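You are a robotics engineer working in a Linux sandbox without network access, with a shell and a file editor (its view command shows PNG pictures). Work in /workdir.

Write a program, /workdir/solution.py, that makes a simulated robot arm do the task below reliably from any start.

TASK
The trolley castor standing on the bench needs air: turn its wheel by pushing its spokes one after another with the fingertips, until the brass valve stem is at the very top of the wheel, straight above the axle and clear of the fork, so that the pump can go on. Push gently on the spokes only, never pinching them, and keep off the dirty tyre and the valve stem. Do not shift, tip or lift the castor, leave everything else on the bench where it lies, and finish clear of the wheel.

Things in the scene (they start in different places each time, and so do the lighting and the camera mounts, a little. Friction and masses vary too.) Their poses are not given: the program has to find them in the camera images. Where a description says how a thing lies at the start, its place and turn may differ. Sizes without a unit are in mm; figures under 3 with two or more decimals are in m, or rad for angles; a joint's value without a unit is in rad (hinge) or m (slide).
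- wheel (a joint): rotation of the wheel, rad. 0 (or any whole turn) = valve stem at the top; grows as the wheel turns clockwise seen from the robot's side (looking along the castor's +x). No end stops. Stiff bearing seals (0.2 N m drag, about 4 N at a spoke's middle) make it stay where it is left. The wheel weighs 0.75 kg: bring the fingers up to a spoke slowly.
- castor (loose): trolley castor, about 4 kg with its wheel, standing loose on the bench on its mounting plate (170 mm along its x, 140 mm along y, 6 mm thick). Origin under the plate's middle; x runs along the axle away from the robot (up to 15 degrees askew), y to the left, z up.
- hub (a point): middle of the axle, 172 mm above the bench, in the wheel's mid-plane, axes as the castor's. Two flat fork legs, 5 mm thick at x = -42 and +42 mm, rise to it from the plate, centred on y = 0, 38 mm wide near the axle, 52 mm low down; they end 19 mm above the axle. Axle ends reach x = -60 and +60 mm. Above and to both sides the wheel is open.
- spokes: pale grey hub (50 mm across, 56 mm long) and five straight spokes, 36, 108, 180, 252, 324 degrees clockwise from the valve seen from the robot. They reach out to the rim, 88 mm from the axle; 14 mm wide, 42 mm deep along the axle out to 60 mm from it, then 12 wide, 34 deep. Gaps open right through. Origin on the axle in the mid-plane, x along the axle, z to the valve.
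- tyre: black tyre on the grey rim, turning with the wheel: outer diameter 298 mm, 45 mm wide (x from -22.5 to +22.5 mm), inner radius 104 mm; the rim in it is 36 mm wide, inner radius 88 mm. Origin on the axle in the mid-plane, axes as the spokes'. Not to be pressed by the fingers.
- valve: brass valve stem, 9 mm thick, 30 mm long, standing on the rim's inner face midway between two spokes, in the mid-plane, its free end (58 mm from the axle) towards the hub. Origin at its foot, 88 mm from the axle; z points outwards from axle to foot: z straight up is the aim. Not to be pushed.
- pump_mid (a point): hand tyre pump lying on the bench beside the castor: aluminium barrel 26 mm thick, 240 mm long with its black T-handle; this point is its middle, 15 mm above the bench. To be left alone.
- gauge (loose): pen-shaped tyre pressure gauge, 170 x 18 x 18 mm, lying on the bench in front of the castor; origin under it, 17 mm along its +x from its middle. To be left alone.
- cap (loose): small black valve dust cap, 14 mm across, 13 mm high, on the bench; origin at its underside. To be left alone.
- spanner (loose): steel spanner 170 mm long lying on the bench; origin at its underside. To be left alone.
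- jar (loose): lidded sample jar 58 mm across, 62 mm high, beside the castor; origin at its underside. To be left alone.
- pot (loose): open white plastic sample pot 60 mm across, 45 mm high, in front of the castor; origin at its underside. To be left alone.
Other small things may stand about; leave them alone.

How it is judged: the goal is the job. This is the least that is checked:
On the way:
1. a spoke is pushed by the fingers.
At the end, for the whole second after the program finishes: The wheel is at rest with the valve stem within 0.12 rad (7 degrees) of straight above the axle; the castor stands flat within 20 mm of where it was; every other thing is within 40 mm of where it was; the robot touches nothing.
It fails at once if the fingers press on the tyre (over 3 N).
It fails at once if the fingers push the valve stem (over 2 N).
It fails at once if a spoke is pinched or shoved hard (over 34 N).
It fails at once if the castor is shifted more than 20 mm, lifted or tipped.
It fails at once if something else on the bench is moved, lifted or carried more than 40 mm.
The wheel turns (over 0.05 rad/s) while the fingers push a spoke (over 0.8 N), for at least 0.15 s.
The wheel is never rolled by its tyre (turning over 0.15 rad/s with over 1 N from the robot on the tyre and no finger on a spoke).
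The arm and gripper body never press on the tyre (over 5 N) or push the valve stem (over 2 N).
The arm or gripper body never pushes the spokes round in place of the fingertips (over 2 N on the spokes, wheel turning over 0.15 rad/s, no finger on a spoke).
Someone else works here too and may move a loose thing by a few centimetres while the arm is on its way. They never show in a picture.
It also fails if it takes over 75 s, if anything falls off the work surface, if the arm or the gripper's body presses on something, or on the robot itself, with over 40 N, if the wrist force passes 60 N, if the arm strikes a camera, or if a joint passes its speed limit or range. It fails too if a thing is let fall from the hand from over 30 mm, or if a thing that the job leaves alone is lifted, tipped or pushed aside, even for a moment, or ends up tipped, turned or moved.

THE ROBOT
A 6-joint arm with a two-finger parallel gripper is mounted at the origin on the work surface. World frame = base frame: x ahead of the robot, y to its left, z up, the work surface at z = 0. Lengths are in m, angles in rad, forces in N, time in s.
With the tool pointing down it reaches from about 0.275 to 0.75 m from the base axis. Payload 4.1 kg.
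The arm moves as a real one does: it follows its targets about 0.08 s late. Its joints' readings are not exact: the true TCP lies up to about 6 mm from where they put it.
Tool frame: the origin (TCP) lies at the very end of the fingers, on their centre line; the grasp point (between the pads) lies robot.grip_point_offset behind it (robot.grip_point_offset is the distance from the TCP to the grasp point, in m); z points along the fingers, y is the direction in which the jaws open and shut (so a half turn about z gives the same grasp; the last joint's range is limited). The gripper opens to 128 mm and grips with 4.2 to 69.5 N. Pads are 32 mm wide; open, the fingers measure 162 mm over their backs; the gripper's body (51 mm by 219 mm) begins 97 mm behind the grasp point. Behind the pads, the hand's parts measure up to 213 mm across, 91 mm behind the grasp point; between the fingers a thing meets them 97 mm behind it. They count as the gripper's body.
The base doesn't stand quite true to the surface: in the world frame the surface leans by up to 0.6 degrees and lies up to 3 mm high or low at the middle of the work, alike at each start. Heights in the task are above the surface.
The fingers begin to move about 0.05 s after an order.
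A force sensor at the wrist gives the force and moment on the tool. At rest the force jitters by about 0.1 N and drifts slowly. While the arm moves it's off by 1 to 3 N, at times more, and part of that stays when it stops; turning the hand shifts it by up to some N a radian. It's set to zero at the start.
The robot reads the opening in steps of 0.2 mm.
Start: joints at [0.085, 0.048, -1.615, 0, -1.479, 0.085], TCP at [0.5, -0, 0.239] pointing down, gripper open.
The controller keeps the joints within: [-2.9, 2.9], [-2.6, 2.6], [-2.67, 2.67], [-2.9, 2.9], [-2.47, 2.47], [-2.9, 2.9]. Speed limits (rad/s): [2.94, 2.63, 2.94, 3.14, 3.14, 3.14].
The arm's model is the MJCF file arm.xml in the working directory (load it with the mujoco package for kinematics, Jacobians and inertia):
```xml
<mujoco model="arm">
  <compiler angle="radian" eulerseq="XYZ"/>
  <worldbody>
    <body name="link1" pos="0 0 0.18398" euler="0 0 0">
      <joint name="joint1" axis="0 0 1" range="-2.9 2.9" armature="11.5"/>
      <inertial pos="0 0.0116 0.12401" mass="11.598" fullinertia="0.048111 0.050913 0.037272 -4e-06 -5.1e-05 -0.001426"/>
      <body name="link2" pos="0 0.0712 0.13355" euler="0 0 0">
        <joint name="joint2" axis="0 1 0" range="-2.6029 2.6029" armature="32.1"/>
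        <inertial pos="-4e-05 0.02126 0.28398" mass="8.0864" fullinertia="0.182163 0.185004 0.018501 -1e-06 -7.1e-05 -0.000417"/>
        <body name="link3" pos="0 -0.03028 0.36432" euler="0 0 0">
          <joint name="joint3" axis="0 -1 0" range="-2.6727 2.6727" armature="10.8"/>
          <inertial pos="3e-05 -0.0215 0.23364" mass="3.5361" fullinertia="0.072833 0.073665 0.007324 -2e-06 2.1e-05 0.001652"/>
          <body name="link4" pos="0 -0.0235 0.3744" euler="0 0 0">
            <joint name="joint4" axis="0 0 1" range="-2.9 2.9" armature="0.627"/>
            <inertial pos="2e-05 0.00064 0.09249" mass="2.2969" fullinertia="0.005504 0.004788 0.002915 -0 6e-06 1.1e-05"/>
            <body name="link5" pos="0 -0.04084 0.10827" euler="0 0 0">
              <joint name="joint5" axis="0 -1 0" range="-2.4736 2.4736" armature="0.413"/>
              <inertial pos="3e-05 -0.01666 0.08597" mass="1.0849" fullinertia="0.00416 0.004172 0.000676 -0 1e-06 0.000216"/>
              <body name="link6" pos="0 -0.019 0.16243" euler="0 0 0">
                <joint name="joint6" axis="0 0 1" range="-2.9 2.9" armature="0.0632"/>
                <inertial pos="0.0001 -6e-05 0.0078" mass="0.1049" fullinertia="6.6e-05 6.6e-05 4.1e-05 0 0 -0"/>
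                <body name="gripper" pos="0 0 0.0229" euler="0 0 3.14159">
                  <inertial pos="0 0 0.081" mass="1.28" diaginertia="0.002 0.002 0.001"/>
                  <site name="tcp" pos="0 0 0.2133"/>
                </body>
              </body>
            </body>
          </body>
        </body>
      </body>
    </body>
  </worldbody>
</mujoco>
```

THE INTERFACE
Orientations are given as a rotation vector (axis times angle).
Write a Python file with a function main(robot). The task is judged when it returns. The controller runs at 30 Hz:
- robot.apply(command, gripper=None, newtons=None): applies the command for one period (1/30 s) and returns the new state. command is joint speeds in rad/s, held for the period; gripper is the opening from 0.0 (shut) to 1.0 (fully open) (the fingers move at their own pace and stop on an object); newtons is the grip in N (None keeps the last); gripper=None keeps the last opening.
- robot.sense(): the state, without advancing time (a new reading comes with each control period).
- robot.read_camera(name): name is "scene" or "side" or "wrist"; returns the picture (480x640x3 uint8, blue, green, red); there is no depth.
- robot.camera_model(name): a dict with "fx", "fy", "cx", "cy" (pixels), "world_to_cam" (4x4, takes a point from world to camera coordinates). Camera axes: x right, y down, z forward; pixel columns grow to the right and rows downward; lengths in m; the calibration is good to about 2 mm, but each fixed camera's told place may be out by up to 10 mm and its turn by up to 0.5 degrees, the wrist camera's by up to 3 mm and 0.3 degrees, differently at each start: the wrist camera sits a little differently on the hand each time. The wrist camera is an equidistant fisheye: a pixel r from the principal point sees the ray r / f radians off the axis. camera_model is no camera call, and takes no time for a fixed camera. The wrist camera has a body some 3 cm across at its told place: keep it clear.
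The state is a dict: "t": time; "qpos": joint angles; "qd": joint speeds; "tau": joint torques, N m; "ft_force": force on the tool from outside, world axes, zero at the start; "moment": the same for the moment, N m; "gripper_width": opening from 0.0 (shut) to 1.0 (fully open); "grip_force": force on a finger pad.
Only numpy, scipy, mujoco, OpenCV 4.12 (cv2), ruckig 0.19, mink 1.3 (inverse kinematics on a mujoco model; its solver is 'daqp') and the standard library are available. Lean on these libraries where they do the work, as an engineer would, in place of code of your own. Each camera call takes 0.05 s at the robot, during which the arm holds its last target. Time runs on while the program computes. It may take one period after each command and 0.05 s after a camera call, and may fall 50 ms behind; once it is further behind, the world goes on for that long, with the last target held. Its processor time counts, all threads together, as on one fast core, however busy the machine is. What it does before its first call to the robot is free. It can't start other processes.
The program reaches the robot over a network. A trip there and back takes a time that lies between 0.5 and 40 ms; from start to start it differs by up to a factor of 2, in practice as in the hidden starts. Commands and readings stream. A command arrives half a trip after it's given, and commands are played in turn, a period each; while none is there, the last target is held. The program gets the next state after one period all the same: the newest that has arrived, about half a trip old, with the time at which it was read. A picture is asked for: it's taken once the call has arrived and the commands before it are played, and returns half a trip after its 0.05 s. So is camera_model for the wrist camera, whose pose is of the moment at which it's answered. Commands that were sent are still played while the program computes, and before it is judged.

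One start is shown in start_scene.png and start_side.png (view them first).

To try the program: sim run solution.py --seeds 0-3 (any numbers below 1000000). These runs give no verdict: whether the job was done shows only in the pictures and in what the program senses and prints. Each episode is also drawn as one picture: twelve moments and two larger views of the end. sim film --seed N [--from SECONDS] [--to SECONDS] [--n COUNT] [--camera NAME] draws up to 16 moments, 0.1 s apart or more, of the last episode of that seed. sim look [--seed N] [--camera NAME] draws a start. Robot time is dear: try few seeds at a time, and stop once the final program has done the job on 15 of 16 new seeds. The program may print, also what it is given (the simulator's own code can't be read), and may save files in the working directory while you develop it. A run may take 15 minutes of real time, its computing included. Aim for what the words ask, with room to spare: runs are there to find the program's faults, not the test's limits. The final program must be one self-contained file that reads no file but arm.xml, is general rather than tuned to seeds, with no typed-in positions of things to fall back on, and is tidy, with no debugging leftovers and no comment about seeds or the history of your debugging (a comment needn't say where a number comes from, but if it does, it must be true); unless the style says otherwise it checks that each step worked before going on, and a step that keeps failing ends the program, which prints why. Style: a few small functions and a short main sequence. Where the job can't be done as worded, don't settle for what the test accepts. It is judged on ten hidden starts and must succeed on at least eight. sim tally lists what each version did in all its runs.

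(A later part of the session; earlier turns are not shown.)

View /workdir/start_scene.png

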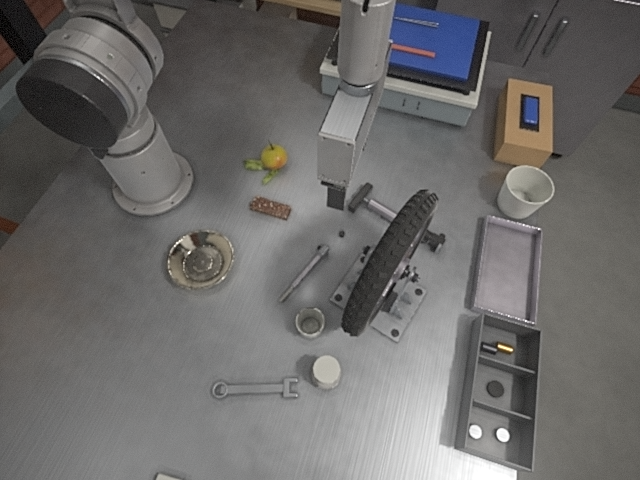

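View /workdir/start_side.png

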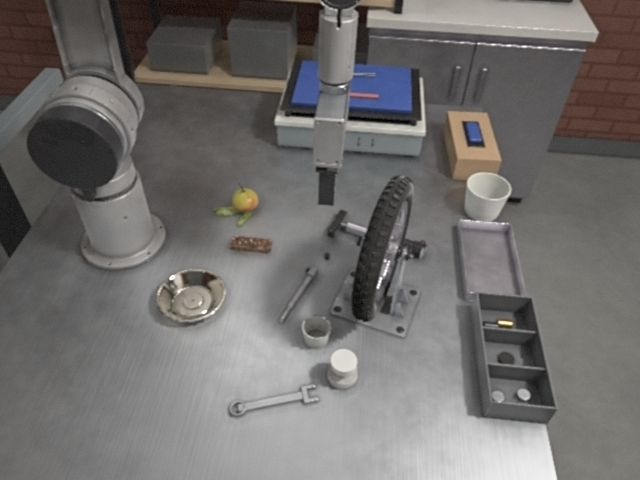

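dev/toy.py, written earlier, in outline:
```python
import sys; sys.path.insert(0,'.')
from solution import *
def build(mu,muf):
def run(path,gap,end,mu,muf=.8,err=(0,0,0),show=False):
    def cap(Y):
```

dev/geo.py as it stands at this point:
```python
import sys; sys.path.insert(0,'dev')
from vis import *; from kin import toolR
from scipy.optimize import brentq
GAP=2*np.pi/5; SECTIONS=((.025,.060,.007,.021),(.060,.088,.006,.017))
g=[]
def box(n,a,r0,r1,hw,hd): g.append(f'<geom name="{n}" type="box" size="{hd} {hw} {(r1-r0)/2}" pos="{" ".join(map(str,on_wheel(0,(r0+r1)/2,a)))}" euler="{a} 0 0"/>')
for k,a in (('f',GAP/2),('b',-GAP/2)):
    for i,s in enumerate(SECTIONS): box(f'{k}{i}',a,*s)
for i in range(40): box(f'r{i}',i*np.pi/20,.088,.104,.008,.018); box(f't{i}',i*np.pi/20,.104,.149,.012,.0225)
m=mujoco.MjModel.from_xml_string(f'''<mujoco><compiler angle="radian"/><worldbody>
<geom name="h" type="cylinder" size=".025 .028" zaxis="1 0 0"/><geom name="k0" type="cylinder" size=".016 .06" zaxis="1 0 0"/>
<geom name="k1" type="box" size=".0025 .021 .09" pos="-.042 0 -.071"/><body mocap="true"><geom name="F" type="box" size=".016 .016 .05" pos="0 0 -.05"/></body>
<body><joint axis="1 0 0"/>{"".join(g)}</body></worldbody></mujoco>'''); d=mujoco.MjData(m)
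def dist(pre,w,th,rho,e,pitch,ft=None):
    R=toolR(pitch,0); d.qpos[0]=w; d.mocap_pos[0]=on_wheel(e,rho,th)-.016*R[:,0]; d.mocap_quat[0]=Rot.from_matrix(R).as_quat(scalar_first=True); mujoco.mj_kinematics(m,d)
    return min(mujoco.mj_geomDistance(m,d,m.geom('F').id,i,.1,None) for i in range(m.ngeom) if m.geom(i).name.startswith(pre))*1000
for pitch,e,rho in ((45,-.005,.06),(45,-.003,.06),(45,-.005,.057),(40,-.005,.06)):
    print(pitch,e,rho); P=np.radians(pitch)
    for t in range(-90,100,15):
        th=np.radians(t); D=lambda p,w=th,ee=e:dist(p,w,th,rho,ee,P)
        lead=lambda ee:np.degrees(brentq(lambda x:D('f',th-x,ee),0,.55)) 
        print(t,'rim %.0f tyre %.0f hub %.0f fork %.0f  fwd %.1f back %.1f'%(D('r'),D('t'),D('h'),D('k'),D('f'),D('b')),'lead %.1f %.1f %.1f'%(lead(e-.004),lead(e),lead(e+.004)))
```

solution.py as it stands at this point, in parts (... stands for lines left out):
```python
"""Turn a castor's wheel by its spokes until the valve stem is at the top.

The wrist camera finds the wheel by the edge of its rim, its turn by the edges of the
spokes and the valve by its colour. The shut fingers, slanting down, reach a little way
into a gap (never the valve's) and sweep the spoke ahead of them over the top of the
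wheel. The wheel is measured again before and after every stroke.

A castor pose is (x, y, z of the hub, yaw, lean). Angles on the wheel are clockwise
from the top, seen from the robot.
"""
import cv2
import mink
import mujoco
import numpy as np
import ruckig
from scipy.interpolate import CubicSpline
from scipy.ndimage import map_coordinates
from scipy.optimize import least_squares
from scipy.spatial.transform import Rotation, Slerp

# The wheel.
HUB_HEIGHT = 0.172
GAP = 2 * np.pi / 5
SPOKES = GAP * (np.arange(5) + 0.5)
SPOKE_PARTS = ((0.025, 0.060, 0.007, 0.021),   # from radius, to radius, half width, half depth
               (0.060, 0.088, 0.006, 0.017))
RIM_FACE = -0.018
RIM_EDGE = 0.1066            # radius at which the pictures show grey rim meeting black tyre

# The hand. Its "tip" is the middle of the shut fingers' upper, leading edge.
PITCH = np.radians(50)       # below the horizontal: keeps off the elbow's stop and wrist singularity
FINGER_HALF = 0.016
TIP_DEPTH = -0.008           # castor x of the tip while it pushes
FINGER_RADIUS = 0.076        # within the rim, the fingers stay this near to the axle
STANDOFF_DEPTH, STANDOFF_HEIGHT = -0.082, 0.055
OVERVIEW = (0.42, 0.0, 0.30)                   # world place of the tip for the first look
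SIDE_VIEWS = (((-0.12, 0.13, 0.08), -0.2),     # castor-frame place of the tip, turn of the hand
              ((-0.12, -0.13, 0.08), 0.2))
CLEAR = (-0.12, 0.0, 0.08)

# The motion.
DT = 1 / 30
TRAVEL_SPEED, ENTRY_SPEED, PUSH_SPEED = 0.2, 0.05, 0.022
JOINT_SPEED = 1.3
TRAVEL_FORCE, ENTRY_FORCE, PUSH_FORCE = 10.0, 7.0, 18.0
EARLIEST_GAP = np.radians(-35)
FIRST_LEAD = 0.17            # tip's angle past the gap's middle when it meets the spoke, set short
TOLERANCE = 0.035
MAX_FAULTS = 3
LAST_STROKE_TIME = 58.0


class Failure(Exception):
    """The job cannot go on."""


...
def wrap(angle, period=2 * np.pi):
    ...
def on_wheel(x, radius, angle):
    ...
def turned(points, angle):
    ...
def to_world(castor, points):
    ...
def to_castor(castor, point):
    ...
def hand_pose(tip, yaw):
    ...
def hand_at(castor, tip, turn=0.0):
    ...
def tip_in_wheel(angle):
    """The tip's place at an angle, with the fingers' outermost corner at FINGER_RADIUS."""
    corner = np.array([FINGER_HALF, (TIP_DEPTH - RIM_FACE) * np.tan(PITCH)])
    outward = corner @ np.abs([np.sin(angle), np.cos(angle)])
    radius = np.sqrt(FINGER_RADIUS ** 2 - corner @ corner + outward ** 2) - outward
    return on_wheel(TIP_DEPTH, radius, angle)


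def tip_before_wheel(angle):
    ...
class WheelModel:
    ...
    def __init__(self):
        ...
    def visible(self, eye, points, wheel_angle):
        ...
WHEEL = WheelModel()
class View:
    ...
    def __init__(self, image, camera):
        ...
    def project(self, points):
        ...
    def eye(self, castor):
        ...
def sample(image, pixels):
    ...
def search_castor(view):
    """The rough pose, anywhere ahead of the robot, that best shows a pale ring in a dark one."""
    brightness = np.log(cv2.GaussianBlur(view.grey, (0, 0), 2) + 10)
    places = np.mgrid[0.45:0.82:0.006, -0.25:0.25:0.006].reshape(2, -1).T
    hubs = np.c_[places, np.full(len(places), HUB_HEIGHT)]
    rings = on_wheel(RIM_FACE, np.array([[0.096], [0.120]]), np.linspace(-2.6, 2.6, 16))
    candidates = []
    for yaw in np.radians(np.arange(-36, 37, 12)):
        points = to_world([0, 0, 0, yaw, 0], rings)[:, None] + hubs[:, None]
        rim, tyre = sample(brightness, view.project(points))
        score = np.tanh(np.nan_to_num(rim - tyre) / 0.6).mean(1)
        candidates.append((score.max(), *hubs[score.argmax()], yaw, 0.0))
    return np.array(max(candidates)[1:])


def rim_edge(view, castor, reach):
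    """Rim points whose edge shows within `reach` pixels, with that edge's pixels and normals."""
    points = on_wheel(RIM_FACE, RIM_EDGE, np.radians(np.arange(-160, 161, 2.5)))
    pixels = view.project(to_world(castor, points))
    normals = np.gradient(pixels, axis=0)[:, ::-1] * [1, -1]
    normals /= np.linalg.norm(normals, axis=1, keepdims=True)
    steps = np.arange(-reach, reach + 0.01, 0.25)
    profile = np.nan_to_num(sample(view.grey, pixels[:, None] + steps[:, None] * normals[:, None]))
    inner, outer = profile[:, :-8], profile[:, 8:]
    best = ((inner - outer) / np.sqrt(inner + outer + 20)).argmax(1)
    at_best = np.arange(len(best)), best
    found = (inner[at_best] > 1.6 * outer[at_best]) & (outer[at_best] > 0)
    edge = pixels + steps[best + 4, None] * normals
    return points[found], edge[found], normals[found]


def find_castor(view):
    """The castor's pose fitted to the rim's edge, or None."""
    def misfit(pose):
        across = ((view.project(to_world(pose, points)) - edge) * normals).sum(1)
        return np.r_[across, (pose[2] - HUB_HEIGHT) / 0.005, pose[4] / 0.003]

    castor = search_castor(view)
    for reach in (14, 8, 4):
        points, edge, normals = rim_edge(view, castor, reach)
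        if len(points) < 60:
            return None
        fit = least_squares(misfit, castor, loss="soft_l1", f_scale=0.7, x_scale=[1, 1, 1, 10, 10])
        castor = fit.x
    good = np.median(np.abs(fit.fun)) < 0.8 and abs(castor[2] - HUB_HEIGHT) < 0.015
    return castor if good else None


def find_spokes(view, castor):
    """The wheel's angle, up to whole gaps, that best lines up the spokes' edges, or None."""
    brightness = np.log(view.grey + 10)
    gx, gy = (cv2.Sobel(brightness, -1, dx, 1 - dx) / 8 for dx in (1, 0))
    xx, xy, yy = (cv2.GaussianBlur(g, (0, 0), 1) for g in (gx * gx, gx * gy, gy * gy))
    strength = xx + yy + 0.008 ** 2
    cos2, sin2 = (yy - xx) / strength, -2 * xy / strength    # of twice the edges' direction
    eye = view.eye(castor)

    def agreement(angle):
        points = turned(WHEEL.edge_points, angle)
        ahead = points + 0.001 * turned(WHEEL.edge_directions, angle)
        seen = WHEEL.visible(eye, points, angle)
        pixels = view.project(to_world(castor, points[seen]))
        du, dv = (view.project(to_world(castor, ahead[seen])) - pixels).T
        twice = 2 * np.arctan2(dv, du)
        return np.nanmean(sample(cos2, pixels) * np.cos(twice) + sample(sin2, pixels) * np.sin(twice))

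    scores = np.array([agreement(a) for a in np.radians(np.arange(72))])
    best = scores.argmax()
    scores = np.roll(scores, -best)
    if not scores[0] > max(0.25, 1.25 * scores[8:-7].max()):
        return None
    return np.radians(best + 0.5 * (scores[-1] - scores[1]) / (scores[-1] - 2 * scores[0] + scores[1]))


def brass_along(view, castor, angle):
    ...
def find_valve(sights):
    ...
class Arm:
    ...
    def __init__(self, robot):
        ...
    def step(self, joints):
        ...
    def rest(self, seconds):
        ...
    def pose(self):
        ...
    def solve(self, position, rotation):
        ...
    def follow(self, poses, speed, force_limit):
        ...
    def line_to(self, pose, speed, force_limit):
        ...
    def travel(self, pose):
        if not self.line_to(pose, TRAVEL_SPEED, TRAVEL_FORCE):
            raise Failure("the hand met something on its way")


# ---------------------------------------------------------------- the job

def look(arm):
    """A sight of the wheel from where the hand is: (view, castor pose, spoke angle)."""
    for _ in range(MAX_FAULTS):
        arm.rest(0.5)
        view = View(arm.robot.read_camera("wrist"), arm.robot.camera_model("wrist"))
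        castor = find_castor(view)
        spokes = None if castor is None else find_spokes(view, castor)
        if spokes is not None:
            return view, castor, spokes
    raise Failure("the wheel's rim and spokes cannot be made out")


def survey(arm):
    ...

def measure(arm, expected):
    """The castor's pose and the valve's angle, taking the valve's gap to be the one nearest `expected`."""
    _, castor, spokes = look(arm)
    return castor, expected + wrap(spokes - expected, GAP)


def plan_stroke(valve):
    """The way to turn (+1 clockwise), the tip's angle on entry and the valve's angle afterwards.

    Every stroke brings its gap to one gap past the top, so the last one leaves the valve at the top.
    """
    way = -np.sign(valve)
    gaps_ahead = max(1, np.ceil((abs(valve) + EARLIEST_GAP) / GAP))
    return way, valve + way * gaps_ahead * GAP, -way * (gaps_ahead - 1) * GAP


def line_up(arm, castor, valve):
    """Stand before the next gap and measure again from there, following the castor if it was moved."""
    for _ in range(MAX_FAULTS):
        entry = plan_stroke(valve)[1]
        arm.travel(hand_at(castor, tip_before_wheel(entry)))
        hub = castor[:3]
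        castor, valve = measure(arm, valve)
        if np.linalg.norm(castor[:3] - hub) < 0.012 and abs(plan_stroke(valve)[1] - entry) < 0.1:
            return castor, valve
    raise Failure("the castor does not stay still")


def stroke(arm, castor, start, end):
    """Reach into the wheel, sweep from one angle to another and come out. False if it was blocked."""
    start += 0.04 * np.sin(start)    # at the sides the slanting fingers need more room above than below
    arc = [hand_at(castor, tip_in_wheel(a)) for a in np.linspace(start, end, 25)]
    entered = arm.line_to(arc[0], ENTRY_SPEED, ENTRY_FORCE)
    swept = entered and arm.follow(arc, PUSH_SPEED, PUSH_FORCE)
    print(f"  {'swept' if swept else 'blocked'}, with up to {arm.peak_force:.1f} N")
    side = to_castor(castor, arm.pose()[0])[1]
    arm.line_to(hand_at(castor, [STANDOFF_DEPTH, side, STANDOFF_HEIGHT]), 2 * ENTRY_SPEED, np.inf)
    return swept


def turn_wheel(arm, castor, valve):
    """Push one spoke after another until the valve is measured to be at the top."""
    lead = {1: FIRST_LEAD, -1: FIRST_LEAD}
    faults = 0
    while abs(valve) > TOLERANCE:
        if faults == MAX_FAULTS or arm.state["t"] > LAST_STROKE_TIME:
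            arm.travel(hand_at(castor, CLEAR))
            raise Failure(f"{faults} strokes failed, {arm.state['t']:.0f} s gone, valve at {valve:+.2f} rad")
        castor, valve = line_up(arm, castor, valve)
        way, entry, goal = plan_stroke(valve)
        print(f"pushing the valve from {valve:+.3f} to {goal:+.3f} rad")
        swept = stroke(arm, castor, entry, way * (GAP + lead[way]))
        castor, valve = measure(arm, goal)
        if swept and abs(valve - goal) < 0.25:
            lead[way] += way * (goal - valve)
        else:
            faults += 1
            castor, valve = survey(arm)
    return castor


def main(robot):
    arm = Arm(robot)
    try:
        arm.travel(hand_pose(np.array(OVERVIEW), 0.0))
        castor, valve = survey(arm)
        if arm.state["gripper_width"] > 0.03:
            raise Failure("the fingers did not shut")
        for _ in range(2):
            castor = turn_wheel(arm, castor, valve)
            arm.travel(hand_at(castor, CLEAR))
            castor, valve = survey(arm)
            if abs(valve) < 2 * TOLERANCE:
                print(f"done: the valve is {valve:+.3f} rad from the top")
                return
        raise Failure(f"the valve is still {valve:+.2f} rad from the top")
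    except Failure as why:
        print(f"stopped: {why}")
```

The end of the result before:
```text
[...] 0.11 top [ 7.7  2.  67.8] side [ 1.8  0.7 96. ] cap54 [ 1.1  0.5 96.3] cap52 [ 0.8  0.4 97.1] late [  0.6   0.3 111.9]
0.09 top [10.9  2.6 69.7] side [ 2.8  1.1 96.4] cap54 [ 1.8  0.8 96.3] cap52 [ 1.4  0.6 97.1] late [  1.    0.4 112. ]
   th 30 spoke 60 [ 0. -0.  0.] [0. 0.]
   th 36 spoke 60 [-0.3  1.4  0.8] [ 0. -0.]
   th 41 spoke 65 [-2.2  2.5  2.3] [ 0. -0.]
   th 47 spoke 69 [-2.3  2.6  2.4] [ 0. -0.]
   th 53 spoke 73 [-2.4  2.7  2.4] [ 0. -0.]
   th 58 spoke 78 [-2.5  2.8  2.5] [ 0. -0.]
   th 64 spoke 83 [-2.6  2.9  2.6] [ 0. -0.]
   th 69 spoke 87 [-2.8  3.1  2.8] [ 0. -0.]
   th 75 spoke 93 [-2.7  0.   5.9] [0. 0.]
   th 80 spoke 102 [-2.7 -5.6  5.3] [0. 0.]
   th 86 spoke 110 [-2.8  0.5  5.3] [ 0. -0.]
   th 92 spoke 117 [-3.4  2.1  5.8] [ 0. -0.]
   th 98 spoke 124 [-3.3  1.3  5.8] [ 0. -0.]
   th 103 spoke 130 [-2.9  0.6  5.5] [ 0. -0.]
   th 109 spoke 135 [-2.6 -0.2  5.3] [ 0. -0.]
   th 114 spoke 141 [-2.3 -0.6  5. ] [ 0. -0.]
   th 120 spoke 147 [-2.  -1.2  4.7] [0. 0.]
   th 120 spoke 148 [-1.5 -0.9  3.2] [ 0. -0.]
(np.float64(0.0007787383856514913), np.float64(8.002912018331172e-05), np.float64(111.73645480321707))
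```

```bash
cd /workdir; python3 - <<'E'
s=open('solution.py').read()
def rep(a,b):
    global s
    assert a in s,a; s=s.replace(a,b)
rep('''into a gap (never the valve's) and sweep the spoke ahead of them over the top of the
wheel. The wheel is measured again before and after every stroke.''','''into a gap (never the valve's) and press the spoke below them down the side of the wheel:
a downward push holds the castor on the bench, where one across the top would slide it.
The wheel is measured again before and after every stroke.''')
rep("import least_squares","import brentq, least_squares")
rep('''STANDOFF_DEPTH, STANDOFF_HEIGHT = -0.082, 0.055''','''TIP_SIDE = 0.055             # the tip goes no further out than this, so as not to drag along the spoke
STANDOFF_DEPTH, STANDOFF_HEIGHT = -0.082, 0.052''')
rep('''EARLIEST_GAP = np.radians(-35)
FIRST_LEAD = 0.17            # tip's angle past the gap's middle when it meets the spoke, set short
''','''FIRST_GAP, LAST_GAP = np.radians([14, 102])    # the range in which a stroke keeps its gap's middle
FIRST_TRIM = -0.06           # the first try for the top aims short, so as not to overshoot
''')
rep('''    return on_wheel(TIP_DEPTH, radius, angle)
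''','''    return on_wheel(TIP_DEPTH, radius / max(1, radius * abs(np.sin(angle)) / TIP_SIDE), angle)


def spoke_pushed_to(angle):
    """The angle of the spoke that rests against the fingers, clockwise of a tip at this angle."""
    _, left, up = tip_in_wheel(angle)
    reached = []
    for r0, r1, width, depth in SPOKE_PARTS:
        inside = TIP_DEPTH + depth    # the fingers are a wedge, widest at the spoke's front face
        y, z = np.meshgrid(np.linspace(-FINGER_HALF, FINGER_HALF, 33) - left,
                           np.linspace(-inside / np.tan(PITCH), inside * np.tan(PITCH), 33) + up)
        r = np.hypot(y, z)
        reached.extend((np.arctan2(y, z) + np.arcsin(width / r))[(r > r0) & (r < r1)])
    return max(reached)
''')
a=s.index("def plan_stroke"); b=s.index("def line_up")
s=s[:a]+'''def plan_stroke(valve):
    """The way to turn (+1 clockwise), the angle of the gap to enter and the valve's angle afterwards."""
    way = -np.sign(valve)
    ahead = GAP * np.ceil((abs(valve) + FIRST_GAP) / GAP)    # from the valve to that gap
    return way, valve + way * ahead, -way * max(0.0, ahead - LAST_GAP)


'''+s[b:]
rep('''def stroke(arm, castor, start, end):
    """Reach into the wheel, sweep from one angle to another and come out. False if it was blocked."""
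    start += 0.04 * np.sin(start)    # at the sides the slanting fingers need more room above than below
''','''def stroke(arm, castor, gap, gap_goal):
    """Reach into a gap, push it round to its goal and come out. False if the fingers were blocked."""
    start = gap + 0.04 * np.sin(gap)    # the slanting fingers need more room above than below
    end = np.sign(gap) * brentq(lambda a: spoke_pushed_to(a) - abs(gap_goal) - GAP / 2, 0.5, 2.2)
''')
a=s.index("def turn_wheel"); b=s.index("def main")
s=s[:a]+'''def turn_wheel(arm, castor, valve):
    """Push one spoke after another until the valve is measured to be at the top."""
    trim = {1: FIRST_TRIM, -1: FIRST_TRIM}    # extra push for the top, learnt for each way
    faults = 0
    while abs(valve) > TOLERANCE:
        if faults == MAX_FAULTS or arm.state["t"] > LAST_STROKE_TIME:
            raise Failure(f"{faults} strokes failed, {arm.state['t']:.0f} s gone, valve at {valve:+.2f} rad")
        castor, valve = line_up(arm, castor, valve)
        way, gap, goal = plan_stroke(valve)
        print(f"pushing the valve from {valve:+.3f} to {goal:+.3f} rad")
        swept = stroke(arm, castor, gap, gap + goal - valve + (way * trim[way] if goal == 0 else 0))
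        castor, valve = measure(arm, goal)
        if not swept or abs(valve - goal) > 0.3:
            faults += 1
            castor, valve = survey(arm)
        elif goal == 0:
            trim[way] -= way * valve
    return castor


'''+s[b:]
rep("for reach in (14, 8, 4):","for reach in (14, 14, 8, 4):")
open('solution.py','w').write(s)
E
cat > dev/chk.py <<'E'
import sys,glob,pickle; sys.path.insert(0,'.'); sys.path.insert(0,'dev')
import solution as S; from solution import *; import toy
r=np.radians
for Y in (.054,.055,.056):
    S.TIP_SIDE=Y; e=[brentq(lambda a:spoke_pushed_to(a)-r(g)-GAP/2,.5,2.2) for g in (72,102)]
    print(Y,np.degrees(e),[np.array(toy.run(tip_in_wheel,r(30),x,.11,err=er)) for x in e for er in ((0,0,0),(0,.002,-.002),(.002,-.002,.002))])
S.TIP_SIDE=.055
R=hand_pose(np.zeros(3),0)[1]
g=R.apply(np.stack(np.meshgrid(np.linspace(-.032,0,33),np.linspace(-.016,.016,17),np.linspace(-.07,0,71)),-1).reshape(-1,3))
def sd(p,lo,hi): return np.linalg.norm(np.maximum(np.maximum(lo-p,p-hi),0),axis=1).min()*1000
def spoke(p,a):
    q=turned(p,-a); return min(sd(q,np.array([-hd,-hw,r0]),np.array([hd,hw,r1])) for r0,r1,hw,hd in SPOKE_PARTS)
for t in range(15,125,10):
    th=r(t); p=g+tip_in_wheel(th); xr=np.c_[p[:,0],np.hypot(p[:,1],p[:,2])]; pe=g+tip_in_wheel(th+.04*np.sin(th))
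    print(t,'rim %.0f tyre %.0f hub %.0f fork %.0f fwd %.1f back %.1f'%(sd(xr,np.array([-.018,.088]),1),sd(xr,np.array([-.0225,.104]),1),sd(xr,np.array([-.028,0]),np.array([1,.025])),sd(p,np.array([-.06,-.019,-1]),np.array([0,.019,.019])),spoke(pe,th+.628),spoke(pe,th-.628)))
for f in sorted(glob.glob('data/c*.pkl')):
    o=[]
    for x in pickle.load(open(f,'rb')):
        v=View(*x['wrist']); c=find_castor(v); p,e,n=rim_edge(v,c,4); d=np.abs(((v.project(to_world(c,p))-e)*n).sum(1)); o.append('%d/%.0f'%((d<1.5).sum(),c[2]*1e3))
    print(f,*o)
E
python3 dev/chk.py
```

```bash
cd /workdir; cat > dev/reach.py <<'E'
import sys; sys.path.insert(0,'.')
from solution import *
class Fake:
    def __init__(s): s.q=np.array([0.085,0.048,-1.615,0,-1.479,0.085]); s.t=0; s.v=0; s.m=np.zeros(6)
    def sense(s): return dict(qpos=s.q.copy(),ft_force=np.zeros(3),t=s.t)
    def apply(s,c,**k): s.q+=c*DT; s.t+=DT; s.v=max(s.v,np.abs(c).max()); s.m=np.maximum(s.m,np.abs(s.q)); return s.sense()
import io,contextlib
for x in (.52,.54,.56,.74):
    bad=[];M=np.zeros(6);V=0;n=0
    for y in (-.18,-.09,0,.09,.18):
        for yaw in (-35,-17,0,17,35):
            r=Fake(); a=Arm(r); c=np.array([x,y,.172,np.radians(yaw),0])
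            try:
              with contextlib.redirect_stdout(io.StringIO()):
                a.travel(hand_pose(np.array(OVERVIEW),0.))
                for t,u in SIDE_VIEWS: a.travel(hand_at(c,t,u))
                for w in (1,-1): a.travel(hand_at(c,tip_before_wheel(w*.5))); stroke(a,c,w*.5,w*LAST_GAP)
                a.travel(hand_at(c,CLEAR))
            except Failure as e: bad.append((y,yaw,round(r.t)))
            M=np.maximum(M,r.m);V=max(V,r.v)
    print(x,bad,M.round(2),round(V,2))
E
python3 dev/reach.py
```

```text
0.054 [ 83.7 110.5] [array([ 0.7,  0.3, 71. ]), array([ 1.3,  0.5, 75.3]), array([ 0.7,  0.3, 69.7]), array([  0.9,   0.4, 101.8]), array([  1.5,   0.6, 105.9]), array([ 0.9,  0.4, 99.8])]
0.055 [ 84.2 110.5] [array([ 1. ,  0.4, 71.1]), array([ 1.5,  0.6, 75.1]), array([ 0.9,  0.4, 69.8]), array([  1.1,   0.5, 102.1]), array([  1.7,   0.6, 106. ]), array([  1.1,   0.4, 100. ])]
0.056 [ 84.6 110.5] [array([ 1.1,  0.4, 71.1]), array([ 1.7,  0.6, 74.9]), array([ 1.1,  0.4, 69.8]), array([  1.3,   0.5, 102.1]), array([  1.9,   0.7, 106.1]), array([  1.2,   0.5, 100. ])]
15 rim 8 tyre 15 hub 13 fork 18 fwd 7.3 back 9.1
25 rim 8 tyre 16 hub 9 fork 13 fwd 7.1 back 9.8
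35 rim 9 tyre 17 hub 7 fork 7 fwd 7.6 back 11.2
45 rim 9 tyre 18 hub 7 fork 5 fwd 8.8 back 8.9
55 rim 10 tyre 19 hub 8 fork 11 fwd 10.2 back 6.7
65 rim 10 tyre 21 hub 11 fork 16 fwd 8.3 back 5.5
75 rim 11 tyre 23 hub 14 fork 20 fwd 6.6 back 4.6
85 rim 14 tyre 27 hub 14 fork 20 fwd 4.8 back 3.7
95 rim 16 tyre 30 hub 14 fork 20 fwd 4.3 back 4.1
105 rim 13 tyre 27 hub 14 fork 20 fwd 4.7 back 5.4
115 rim 13 tyre 26 hub 10 fork 16 fwd 4.7 back 6.1
data/c12624.pkl 117/173 115/172 117/172 117/173 118/173 120/173 117/173 116/173 117/174 115/172 116/172
data/c28239.pkl 106/174 98/173 119/171 99/174 119/173 105/173 122/173 116/173 97/174 122/171
data/c31358.pkl 123/177 120/174 120/176 122/176 123/175 122/176 120/175 122/176 121/174 122/176
data/c45975.pkl 123/176 122/173 122/175 119/175 124/175 124/175 122/175 124/175 121/173 121/175
data/c58795.pkl 117/174 122/171 122/171 118/173 121/173 120/173 120/173 115/173 118/172 122/172
Traceback (most recent call last):
  File "/workdir/dev/chk.py", line 19, in <module>
    v=View(*x['wrist']); c=find_castor(v); p,e,n=rim_edge(v,c,4); d=np.abs(((v.project(to_world(c,p))-e)*n).sum(1)); o.append('%d/%.0f'%((d<1.5).sum(),c[2]*1e3))
                                                 ~~~~~~~~^^^^^^^
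  File "/workdir/solution.py", line 201, in rim_edge
    pixels = view.project(to_world(castor, points))
                          ~~~~~~~~^^^^^^^^^^^^^^^^
  File "/workdir/solution.py", line 76, in to_world
    return np.asarray(points) @ Rotation.from_euler("ZY", castor[3:]).as_matrix().T + castor[:3]
                                                          ~~~~~~^^^^
TypeError: 'NoneType' object is not subscriptable
```

```text
0.52 [(-0.09, -35, 4), (0, -35, 5), (0.09, -17, 4)] [1.29 1.4  2.65 0.87 1.63 2.01] 1.33
0.54 [] [1.23 1.29 2.64 0.88 1.62 1.98] 1.32
0.56 [] [1.18 1.19 2.61 0.89 1.61 1.96] 1.31
0.74 [] [0.87 1.1  2.46 0.88 1.63 1.71] 1.3
```

```bash
cd /workdir; cat > dev/dbg.py <<'E'
import sys,glob,pickle; sys.path.insert(0,'.')
from solution import *
np.set_printoptions(precision=3,suppress=True)
ims=[]
for i,x in enumerate(pickle.load(open('data/c72079.pkl','rb'))):
    v=View(*x['wrist']); s=search_castor(v); c=find_castor(v); print(i,s,c)
    if i in (0,2,9):
        im=cv2.resize(v.image,None,fx=2,fy=2,interpolation=cv2.INTER_CUBIC)
        p,e,n=rim_edge(v,s,14)
        for P,col in ((v.project(to_world(s,on_wheel(RIM_FACE,RIM_EDGE,np.linspace(-3,3,90)))),(0,255,0)),(e,(0,0,255))):
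            for u in P: cv2.circle(im,tuple(np.round(u*2+.5).astype(int)),2,col,-1)
        ims.append(cv2.getRectSubPix(im,(640,560),tuple(2*v.project(s[:3]))))
cv2.imwrite('m.png',np.hstack(ims))
E
python3 dev/dbg.py
```

View /workdir/m.png

```text
0 [ 0.606  0.014  0.172 -0.628  0.   ] [ 0.603  0.015  0.175 -0.54  -0.001]
1 [ 0.606  0.014  0.172 -0.628  0.   ] [ 0.603  0.014  0.172 -0.542  0.001]
2 [ 0.606  0.014  0.172 -0.419  0.   ] [ 0.603  0.017  0.174 -0.539  0.   ]
3 [ 0.606  0.02   0.172 -0.628  0.   ] [ 0.603  0.015  0.173 -0.54   0.002]
4 [ 0.6    0.008  0.172 -0.419  0.   ] [ 0.603  0.016  0.174 -0.541  0.001]
5 [ 0.606  0.02   0.172 -0.628  0.   ] [ 0.603  0.015  0.173 -0.539  0.002]
6 [ 0.6    0.008  0.172 -0.419  0.   ] [ 0.603  0.016  0.174 -0.54   0.001]
7 [ 0.606  0.02   0.172 -0.628  0.   ] [ 0.603  0.016  0.173 -0.539  0.001]
8 [ 0.606  0.014  0.172 -0.628  0.   ] [ 0.603  0.014  0.171 -0.543  0.002]
9 [ 0.612  0.026  0.172 -0.628  0.   ] None
```

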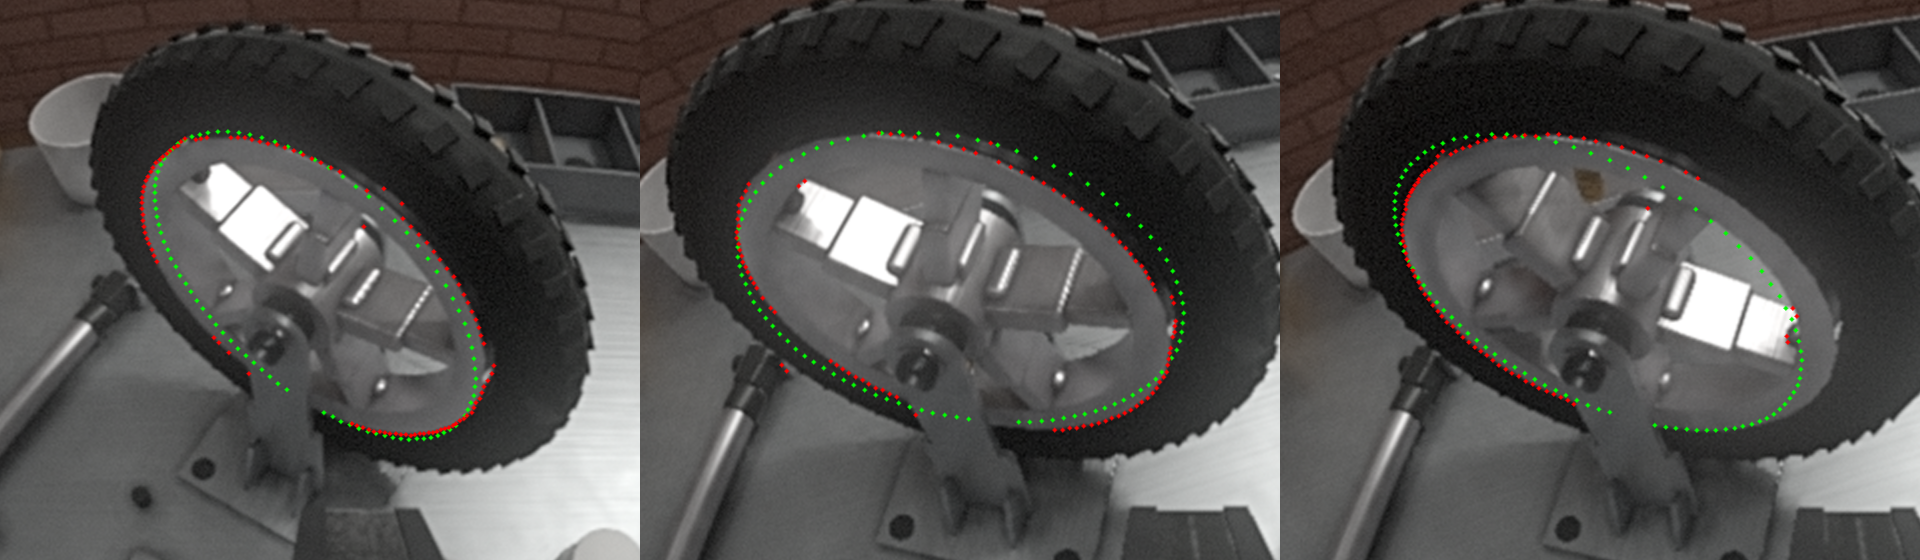

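```bash
cd /workdir; python3 - <<'E'
s=open('solution.py').read()
def rep(a,b):
    global s
    assert a in s,a; s=s.replace(a,b)
rep('"""The rough pose, anywhere ahead of the robot, that best shows a pale ring in a dark one."""','"""The few rough poses, anywhere ahead of the robot, that best show a pale ring in a dark one."""')
rep("np.arange(-36, 37, 12)","np.arange(-42, 43, 6)")
rep("    return np.array(max(candidates)[1:])","    return np.array(sorted(candidates)[-4:])[:, 1:]")
rep("inner[at_best] > 1.6","inner[at_best] > 1.4")
a=s.index("def find_castor"); b=s.index("def find_spokes")
s=s[:a]+'''def fit_rim(view, castor):
    """Refine a rough pose on the rim's edge. Returns the count of edge points it explains, and the pose."""
    def misfit(pose):
        across = ((view.project(to_world(pose, points)) - edge) * normals).sum(1)
        return np.r_[across, (pose[2] - HUB_HEIGHT) / 0.005, pose[4] / 0.003]

    for reach in (14, 14, 8, 4):
        points, edge, normals = rim_edge(view, castor, reach)
        if len(points) < 30:
            return 0, castor
        castor = least_squares(misfit, castor, loss="soft_l1", f_scale=0.7, x_scale=[1, 1, 1, 10, 10]).x
    return np.sum(np.abs(misfit(castor)[:-2]) < 1.5), castor


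def find_castor(view):
    """The castor's pose, or None."""
    count, castor = max((fit_rim(view, rough) for rough in search_castor(view)), key=lambda fit: fit[0])
    return castor if count >= 80 and abs(castor[2] - HUB_HEIGHT) < 0.015 else None


'''+s[b:]
rep("TIP_SIDE = 0.055 ","TIP_SIDE = 0.055 ")
open('solution.py','w').write(s)
E
cat > dev/chk2.py <<'E'
import sys,glob,pickle,time; sys.path.insert(0,'.')
from solution import *
for f in sorted(glob.glob(sys.argv[1])):
    o=[];t=time.time();S=[]
    for x in pickle.load(open(f,'rb')):
        v=View(*x['wrist']); fs=[fit_rim(v,r) for r in search_castor(v)]; n,c=max(fs,key=lambda f:f[0]); o.append('%d(%d)/%.0f'%(n,sum(k>=80 for k,_ in fs),c[2]*1e3)); S.append((v,c,find_spokes(v,c)))
    def vs(S):
        sc=[]
        for a in S[-1][2]+GAP*np.arange(5):
            b=np.concatenate([brass_along(v,c,a) for v,c,_ in S]); sc.append(b.sum()/(len(b)+3))
        return np.sort(sc)[-2:].round(3)
    print(f[5:-4],*o,'%.2f'%((time.time()-t)/len(o)),vs(S[:3]),vs(S[-3:]),vs(S[-3:-2]))
E
python3 dev/chk2.py 'data/[abc]*.pkl'
```

```text
a3942 125(4)/173 122(4)/173 124(4)/173 122(3)/171 121(4)/171 113(4)/173 0.36 [0.    0.003] [0.    0.119] [0.001 0.001]
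b58567 119(3)/174 119(4)/171 122(4)/172 116(3)/172 122(4)/174 0.42 [0.002 0.124] [0.003 0.133] [0.002 0.121]
b64508 125(4)/177 122(4)/174 124(4)/176 120(4)/174 124(4)/174 0.35 [0.003 0.086] [-0.003  0.076] [0.002 0.069]
b65988 126(4)/177 123(4)/172 118(4)/174 117(4)/173 123(4)/176 0.37 [0.002 0.121] [-0.001  0.125] [0.001 0.111]
b67407 126(4)/177 123(4)/174 124(4)/177 118(4)/176 123(4)/176 0.36 [-0.002  0.114] [0.    0.135] [0.    0.122]
b67853 126(4)/176 123(3)/172 127(4)/174 119(4)/174 122(4)/176 0.36 [-0.003  0.125] [-0.004  0.129] [0.    0.113]
b68310 125(4)/174 124(4)/171 124(4)/173 122(4)/173 119(4)/172 0.34 [0.002 0.091] [0.    0.001] [0.    0.001]
c12624 124(4)/173 120(4)/172 119(4)/172 120(4)/173 124(4)/173 125(4)/173 121(4)/173 123(4)/173 120(4)/174 120(4)/172 119(4)/172 0.36 [-0.002  0.135] [-0.003  0.094] [-0.003  0.101]
c28239 124(4)/174 107(4)/173 121(4)/171 123(4)/173 123(4)/173 123(4)/173 126(4)/173 122(4)/173 109(4)/174 123(4)/171 0.40 [0.002 0.089] [0.006 0.107] [0.004 0.091]
c31358 123(4)/177 120(4)/174 122(4)/176 123(4)/176 123(3)/175 123(4)/176 123(4)/175 123(4)/176 120(4)/174 123(4)/176 0.37 [-0.001  0.116] [0.001 0.131] [0.    0.106]
c45975 124(4)/176 123(4)/173 123(3)/175 123(3)/174 126(4)/175 124(3)/175 123(4)/175 126(4)/175 121(4)/173 123(4)/175 0.38 [-0.001  0.11 ] [0.001 0.1  ] [0.    0.096]
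c58795 124(4)/174 124(4)/171 123(4)/171 124(4)/173 126(4)/173 125(4)/173 124(4)/173 120(4)/173 122(4)/172 123(4)/172 0.38 [-0.001  0.118] [-0.     0.092] [-0.     0.091]
c72079 122(3)/175 119(3)/172 116(3)/174 120(3)/173 119(3)/174 121(3)/173 125(4)/174 114(4)/173 121(4)/171 111(4)/175 0.37 [0.001 0.046] [-0.     0.094] [0.    0.078]
c82094 127(4)/174 123(4)/172 121(4)/171 124(3)/173 126(4)/173 122(4)/173 124(4)/173 125(4)/174 122(4)/172 121(4)/171 0.37 [-0.002  0.066] [0.    0.113] [0.001 0.089]
c83886 125(4)/176 122(4)/175 122(3)/175 123(4)/177 124(4)/177 123(3)/176 122(4)/177 123(3)/176 122(4)/176 122(3)/175 0.36 [0.001 0.138] [0.    0.139] [0.001 0.102]
```

```bash
cd /workdir; python3 - <<'E'
s=open('solution.py').read()
a=s.index("def main")
s=s[:a]+'''def main(robot):
    arm = Arm(robot)
    try:
        arm.travel(hand_pose(np.array(OVERVIEW), 0.0))
        for _ in range(2):
            castor, valve = survey(arm)
            if arm.state["gripper_width"] > 0.03:
                raise Failure("the fingers did not shut")
            castor = turn_wheel(arm, castor, valve)
            arm.travel(hand_at(castor, CLEAR))
            valve = find_valve([look(arm)])
            if valve is not None and abs(valve) < 2 * TOLERANCE:
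                print(f"done: the valve is {valve:+.3f} rad from the top")
                return
        raise Failure("the valve is not seen at the top")
    except Failure as why:
        print(f"stopped: {why}")
'''
s=s.replace("LAST_STROKE_TIME = 58.0","LAST_STROKE_TIME = 54.0")
open('solution.py','w').write(s)
E
cat solution.py dev/tail.py > dev/run.py; sim run dev/run.py --seeds 14-15; sim run dev/run.py --seeds 4
```

```text
seed 14: ran (46.04 s, 4.21 s of it while the program computed)
  peaks (forces smoothed over 0.04 s; joint_speed as a share of its limit): {'wrist_N': 8.07, 'joint_speed': 0.43}
  printed:
       look t=2.1 [582.6  57.5 173.7] [24.8 -0.1] 57.8
       look t=4.2 [583.   56.3 173.1] [24.7 -0.1] 58.0
       look t=7.9 [582.3  54.4 171.4] [24.6 -0. ] 57.6
       look t=9.8 [582.6  54.6 172.7] [24.6 -0.1] 57.8
    pushing the valve from -2.762 to -1.990 rad
      swept, with up to 8.7 N
       look t=17.1 [582.5  54.5 172.9] [24.6 -0.1] 29.2
       look t=18.6 [582.8  54.6 172.9] [24.7 -0.1] 29.3
    pushing the valve from -2.002 to -0.733 rad
      swept, with up to 8.7 N
       look t=27.1 [583.1  54.2 172.8] [25.1 -0.1] 29.1
       look t=28.6 [583.3  54.1 173. ] [25.1 -0.1] 29.4
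    pushing the valve from -0.743 to -0.000 rad
      swept, with up to 7.6 N
       look t=35.7 [583.5  53.9 172.6] [25.4 -0.1] 69.9
       look t=37.2 [583.5  53.8 172.5] [25.4 -0.1] 69.9
    pushing the valve from -0.037 to -0.000 rad
      swept, with up to 6.9 N
       look t=42.6 [583.5  53.8 172.8] [25.3 -0.1] 0.8
       look t=44.3 [584.5  53.8 173.6] [25.4 -0.1] 0.9
    done: the valve is +0.015 rad from the top
    28239
seed 15: ran (40.18 s, 3.48 s of it while the program computed)
  peaks (forces smoothed over 0.04 s; joint_speed as a share of its limit): {'wrist_N': 9.47, 'joint_speed': 0.45}
  printed:
       look t=2.1 [602.7  15.4 174.7] [-31.   -0.1] 48.7
       look t=6.0 [603.2  14.1 171.6] [-31.    0.1] 48.2
       look t=8.8 [603.6  16.7 174.5] [-30.9  -0. ] 47.9
       look t=10.7 [603.3  15.7 172.8] [-30.9   0.1] 47.2
    pushing the valve from -2.946 to -1.990 rad
      swept, with up to 9.5 N
       look t=18.4 [603.3  16.  173.6] [-30.9   0.1] 32.7
       look t=19.9 [603.3  15.6 173.2] [-30.9   0.1] 32.5
    pushing the valve from -1.947 to -0.733 rad
      swept, with up to 10.0 N
       look t=28.2 [603.4  16.  173.6] [-30.9   0.1] 31.8
       look t=29.8 [603.2  15.6 173.3] [-30.9   0.1] 31.8
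    pushing the valve from -0.702 to -0.000 rad
      swept, with up to 9.1 N
       look t=36.7 [603.4  16.  173.4] [-30.9   0.1] 70.1
       look t=38.5 [603.3  15.7 172.7] [-30.9   0.1] 70.2
    done: the valve is -0.032 rad from the top
    72079
seed 14 drawn, picture: /workdir/pics/film_21_14.png
seed 15 drawn, picture: /workdir/pics/film_21_15.png
2 run
seed 4: ran (53.59 s, 4.72 s of it while the program computed)
  peaks (forces smoothed over 0.04 s; joint_speed as a share of its limit): {'wrist_N': 9.21, 'joint_speed': 0.43}
  printed:
       look t=2.1 [691.   68.2 173.7] [11.5 -0. ] 52.7
       look t=4.6 [691.3  66.7 171.9] [11.3 -0.1] 52.5
       look t=7.9 [690.3  66.  171.3] [11.4 -0.1] 52.5
       look t=10.0 [690.7  66.  172.6] [11.4 -0.2] 52.2
    pushing the valve from -2.859 to -1.990 rad
      swept, with up to 9.7 N
       look t=17.5 [690.6  66.1 173. ] [11.3 -0.2] 32.9
       look t=18.9 [690.7  66.1 172.9] [11.3 -0.2] 32.8
    pushing the valve from -1.940 to -0.733 rad
      swept, with up to 9.3 N
       look t=27.3 [690.6  66.1 173. ] [11.3 -0.2] 32.7
       look t=28.7 [690.8  66.2 172.8] [11.3 -0.2] 32.5
    pushing the valve from -0.689 to -0.000 rad
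      swept, with up to 8.9 N
       look t=35.7 [690.5  66.1 173. ] [11.3 -0.2] 3.0
       look t=37.6 [691.2  66.3 173.1] [11.3 -0.2] 2.6
    pushing the valve from +0.045 to +0.000 rad
      swept, with up to 9.6 N
       look t=42.9 [691.3  66.2 173.2] [11.3 -0.2] 68.5
       look t=44.9 [690.5  66.1 172.6] [11.3 -0.2] 68.9
    pushing the valve from -0.054 to -0.000 rad
      swept, with up to 9.0 N
       look t=50.2 [690.6  66.1 172.9] [11.3 -0.2] 0.4
       look t=51.9 [691.1  66.4 173.6] [11.3 -0.2] 0.4
    done: the valve is +0.008 rad from the top
    82094
seed 4 drawn, picture: /workdir/pics/film_22_4.png
1 run
```

```bash
cd /workdir; python3 - <<'E'
s=open('solution.py').read()
def rep(a,b):
    global s
    assert a in s,a; s=s.replace(a,b)
rep("FIRST_TRIM = -0.06 ","FIRST_TRIM = -0.09 ")
rep('''    trim = {1: FIRST_TRIM, -1: FIRST_TRIM}    # extra push for the top, learnt for each way
''','''    trim = FIRST_TRIM    # extra push on a stroke for the top, learnt from how the last one ended
''')
rep("way * trim[way]","way * trim"); rep("trim[way] -=","trim -=")
rep('''print(f"pushing the valve from {valve:+.3f} to {goal:+.3f} rad")''','''print(f"{describe(castor, valve)}: pushing to {goal:+.3f}")''')
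rep('''def look(arm):''','''def describe(castor, valve):
    return f"hub at {np.round(castor[:3] * 1000, 1)} mm, yaw {castor[3]:+.3f}, valve at {valve:+.3f} rad"


def look(arm):''')
rep('''            valve = find_valve([look(arm)])
''','''            sight = look(arm)
            valve = find_valve([sight])
''')
rep('''print(f"done: the valve is {valve:+.3f} rad from the top")''','''print(f"{describe(sight[1], valve)}: done")''')
rep('''{arm.state['t']:.0f} s gone, valve at {valve:+.2f} rad")''','''{arm.state['t']:.0f} s gone, {describe(castor, valve)}")''')
open('solution.py','w').write(s)
E
sim run solution.py --seeds 100-107
```

```text
seed 100: ran (31.33 s, 2.83 s of it while the program computed)
  peaks (forces smoothed over 0.04 s; joint_speed as a share of its limit): {'wrist_N': 9.12, 'joint_speed': 0.43}
  printed:
    hub at [576.2  32.4 171.9] mm, yaw -0.175, valve at -1.828 rad: pushing to -0.733
      swept, with up to 9.4 N
    hub at [576.1  32.4 172.2] mm, yaw -0.175, valve at -0.707 rad: pushing to -0.000
      swept, with up to 9.3 N
    hub at [576.2  32.6 171.7] mm, yaw -0.175, valve at -0.029 rad: done
seed 101: ran (45.73 s, 4.39 s of it while the program computed)
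  peaks (forces smoothed over 0.04 s; joint_speed as a share of its limit): {'wrist_N': 10.37, 'joint_speed': 0.43}
  printed:
    hub at [606.1  -5.2 174.8] mm, yaw +0.424, valve at +2.548 rad: pushing to +1.990
      swept, with up to 10.8 N
    hub at [606.1  -5.5 174.1] mm, yaw +0.424, valve at +1.967 rad: pushing to +0.733
      swept, with up to 10.9 N
    hub at [606.1  -5.5 174.1] mm, yaw +0.424, valve at +0.718 rad: pushing to +0.000
      swept, with up to 9.2 N
    hub at [606.2  -5.5 174.7] mm, yaw +0.424, valve at +0.063 rad: pushing to +0.000
      swept, with up to 7.5 N
    hub at [606.2  -5.5 173.7] mm, yaw +0.425, valve at +0.003 rad: done
seed 102: ran (38.91 s, 3.46 s of it while the program computed)
  peaks (forces smoothed over 0.04 s; joint_speed as a share of its limit): {'wrist_N': 9.4, 'joint_speed': 0.43}
  printed:
    hub at [612.6 164.4 172.2] mm, yaw +0.478, valve at -2.651 rad: pushing to -1.990
      swept, with up to 8.8 N
    hub at [612.7 164.5 172.4] mm, yaw +0.478, valve at -1.964 rad: pushing to -0.733
      swept, with up to 9.5 N
    hub at [613.  164.3 172.4] mm, yaw +0.481, valve at -0.703 rad: pushing to -0.000
      swept, with up to 9.4 N
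    hub at [613.3 164.4 173.5] mm, yaw +0.481, valve at +0.021 rad: done
seed 103: ran (37.59 s, 3.49 s of it while the program computed)
  peaks (forces smoothed over 0.04 s; joint_speed as a share of its limit): {'wrist_N': 7.93, 'joint_speed': 0.43}
  printed:
    hub at [ 681.6 -134.3  174.1] mm, yaw -0.073, valve at -2.151 rad: pushing to -0.733
      swept, with up to 8.7 N
    hub at [ 681.8 -134.7  174. ] mm, yaw -0.067, valve at -0.749 rad: pushing to -0.000
      swept, with up to 8.3 N
    hub at [ 681.8 -134.7  173.7] mm, yaw -0.065, valve at -0.042 rad: pushing to -0.000
      swept, with up to 7.3 N
    hub at [ 682.5 -134.9  174.4] mm, yaw -0.066, valve at +0.013 rad: done
seed 104: ran (48.0 s, 4.33 s of it while the program computed)
  peaks (forces smoothed over 0.04 s; joint_speed as a share of its limit): {'wrist_N': 8.39, 'joint_speed': 0.43}
  printed:
    hub at [629.8  97.2 172.3] mm, yaw -0.130, valve at +2.790 rad: pushing to +1.990
      swept, with up to 9.0 N
    hub at [630.   97.4 172.6] mm, yaw -0.131, valve at +2.007 rad: pushing to +0.733
      swept, with up to 8.6 N
    hub at [630.   97.4 172.6] mm, yaw -0.130, valve at +0.761 rad: pushing to +0.000
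      swept, with up to 8.4 N
    hub at [629.8  97.3 172.7] mm, yaw -0.130, valve at +0.070 rad: pushing to +0.000
      swept, with up to 6.8 N
    hub at [630.3  97.8 173. ] mm, yaw -0.129, valve at +0.010 rad: done
seed 105: ran (47.01 s, 4.17 s of it while the program computed)
  peaks (forces smoothed over 0.04 s; joint_speed as a share of its limit): {'wrist_N': 9.28, 'joint_speed': 0.43}
  printed:
    hub at [660.3 157.1 174.3] mm, yaw +0.166, valve at +2.842 rad: pushing to +1.990
      swept, with up to 9.5 N
    hub at [660.2 157.2 174.7] mm, yaw +0.166, valve at +1.978 rad: pushing to +0.733
      swept, with up to 9.5 N
    hub at [660.2 157.2 174.7] mm, yaw +0.166, valve at +0.729 rad: pushing to +0.000
      swept, with up to 9.0 N
    hub at [660.3 157.1 174.7] mm, yaw +0.166, valve at +0.053 rad: pushing to +0.000
      swept, with up to 8.2 N
    hub at [660.3 157.6 175.4] mm, yaw +0.167, valve at +0.006 rad: done
seed 106: ran (37.57 s, 3.58 s of it while the program computed)
  peaks (forces smoothed over 0.04 s; joint_speed as a share of its limit): {'wrist_N': 9.06, 'joint_speed': 0.43}
  printed:
    hub at [667.9  -2.5 175.4] mm, yaw -0.081, valve at -1.856 rad: pushing to -0.733
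      swept, with up to 9.2 N
    hub at [667.9  -2.5 175.5] mm, yaw -0.082, valve at -0.737 rad: pushing to -0.000
      swept, with up to 9.4 N
    hub at [667.9  -2.4 175.6] mm, yaw -0.081, valve at -0.069 rad: pushing to -0.000
      swept, with up to 8.1 N
    hub at [668.5  -2.2 175.4] mm, yaw -0.081, valve at -0.022 rad: done
seed 107: ran (41.05 s, 3.42 s of it while the program computed)
  peaks (forces smoothed over 0.04 s; joint_speed as a share of its limit): {'wrist_N': 9.02, 'joint_speed': 0.43}
  printed:
    hub at [590.8 -45.5 173.2] mm, yaw -0.204, valve at +3.108 rad: pushing to +1.990
      swept, with up to 9.8 N
    hub at [590.7 -45.4 173.6] mm, yaw -0.204, valve at +1.982 rad: pushing to +0.733
      swept, with up to 9.5 N
    hub at [590.8 -45.4 173.4] mm, yaw -0.204, valve at +0.731 rad: pushing to +0.000
      swept, with up to 8.9 N
    hub at [591.  -44.8 174.2] mm, yaw -0.203, valve at +0.023 rad: done
seed 100 drawn, picture: /workdir/pics/film_30_100.png
seed 101 drawn, picture: /workdir/pics/film_30_101.png
seed 102 drawn, picture: /workdir/pics/film_30_102.png
seed 103 drawn, picture: /workdir/pics/film_30_103.png
seed 104 drawn, picture: /workdir/pics/film_30_104.png
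seed 105 drawn, picture: /workdir/pics/film_30_105.png
seed 106 drawn, picture: /workdir/pics/film_30_106.png
seed 107 drawn, picture: /workdir/pics/film_30_107.png
8 run
```

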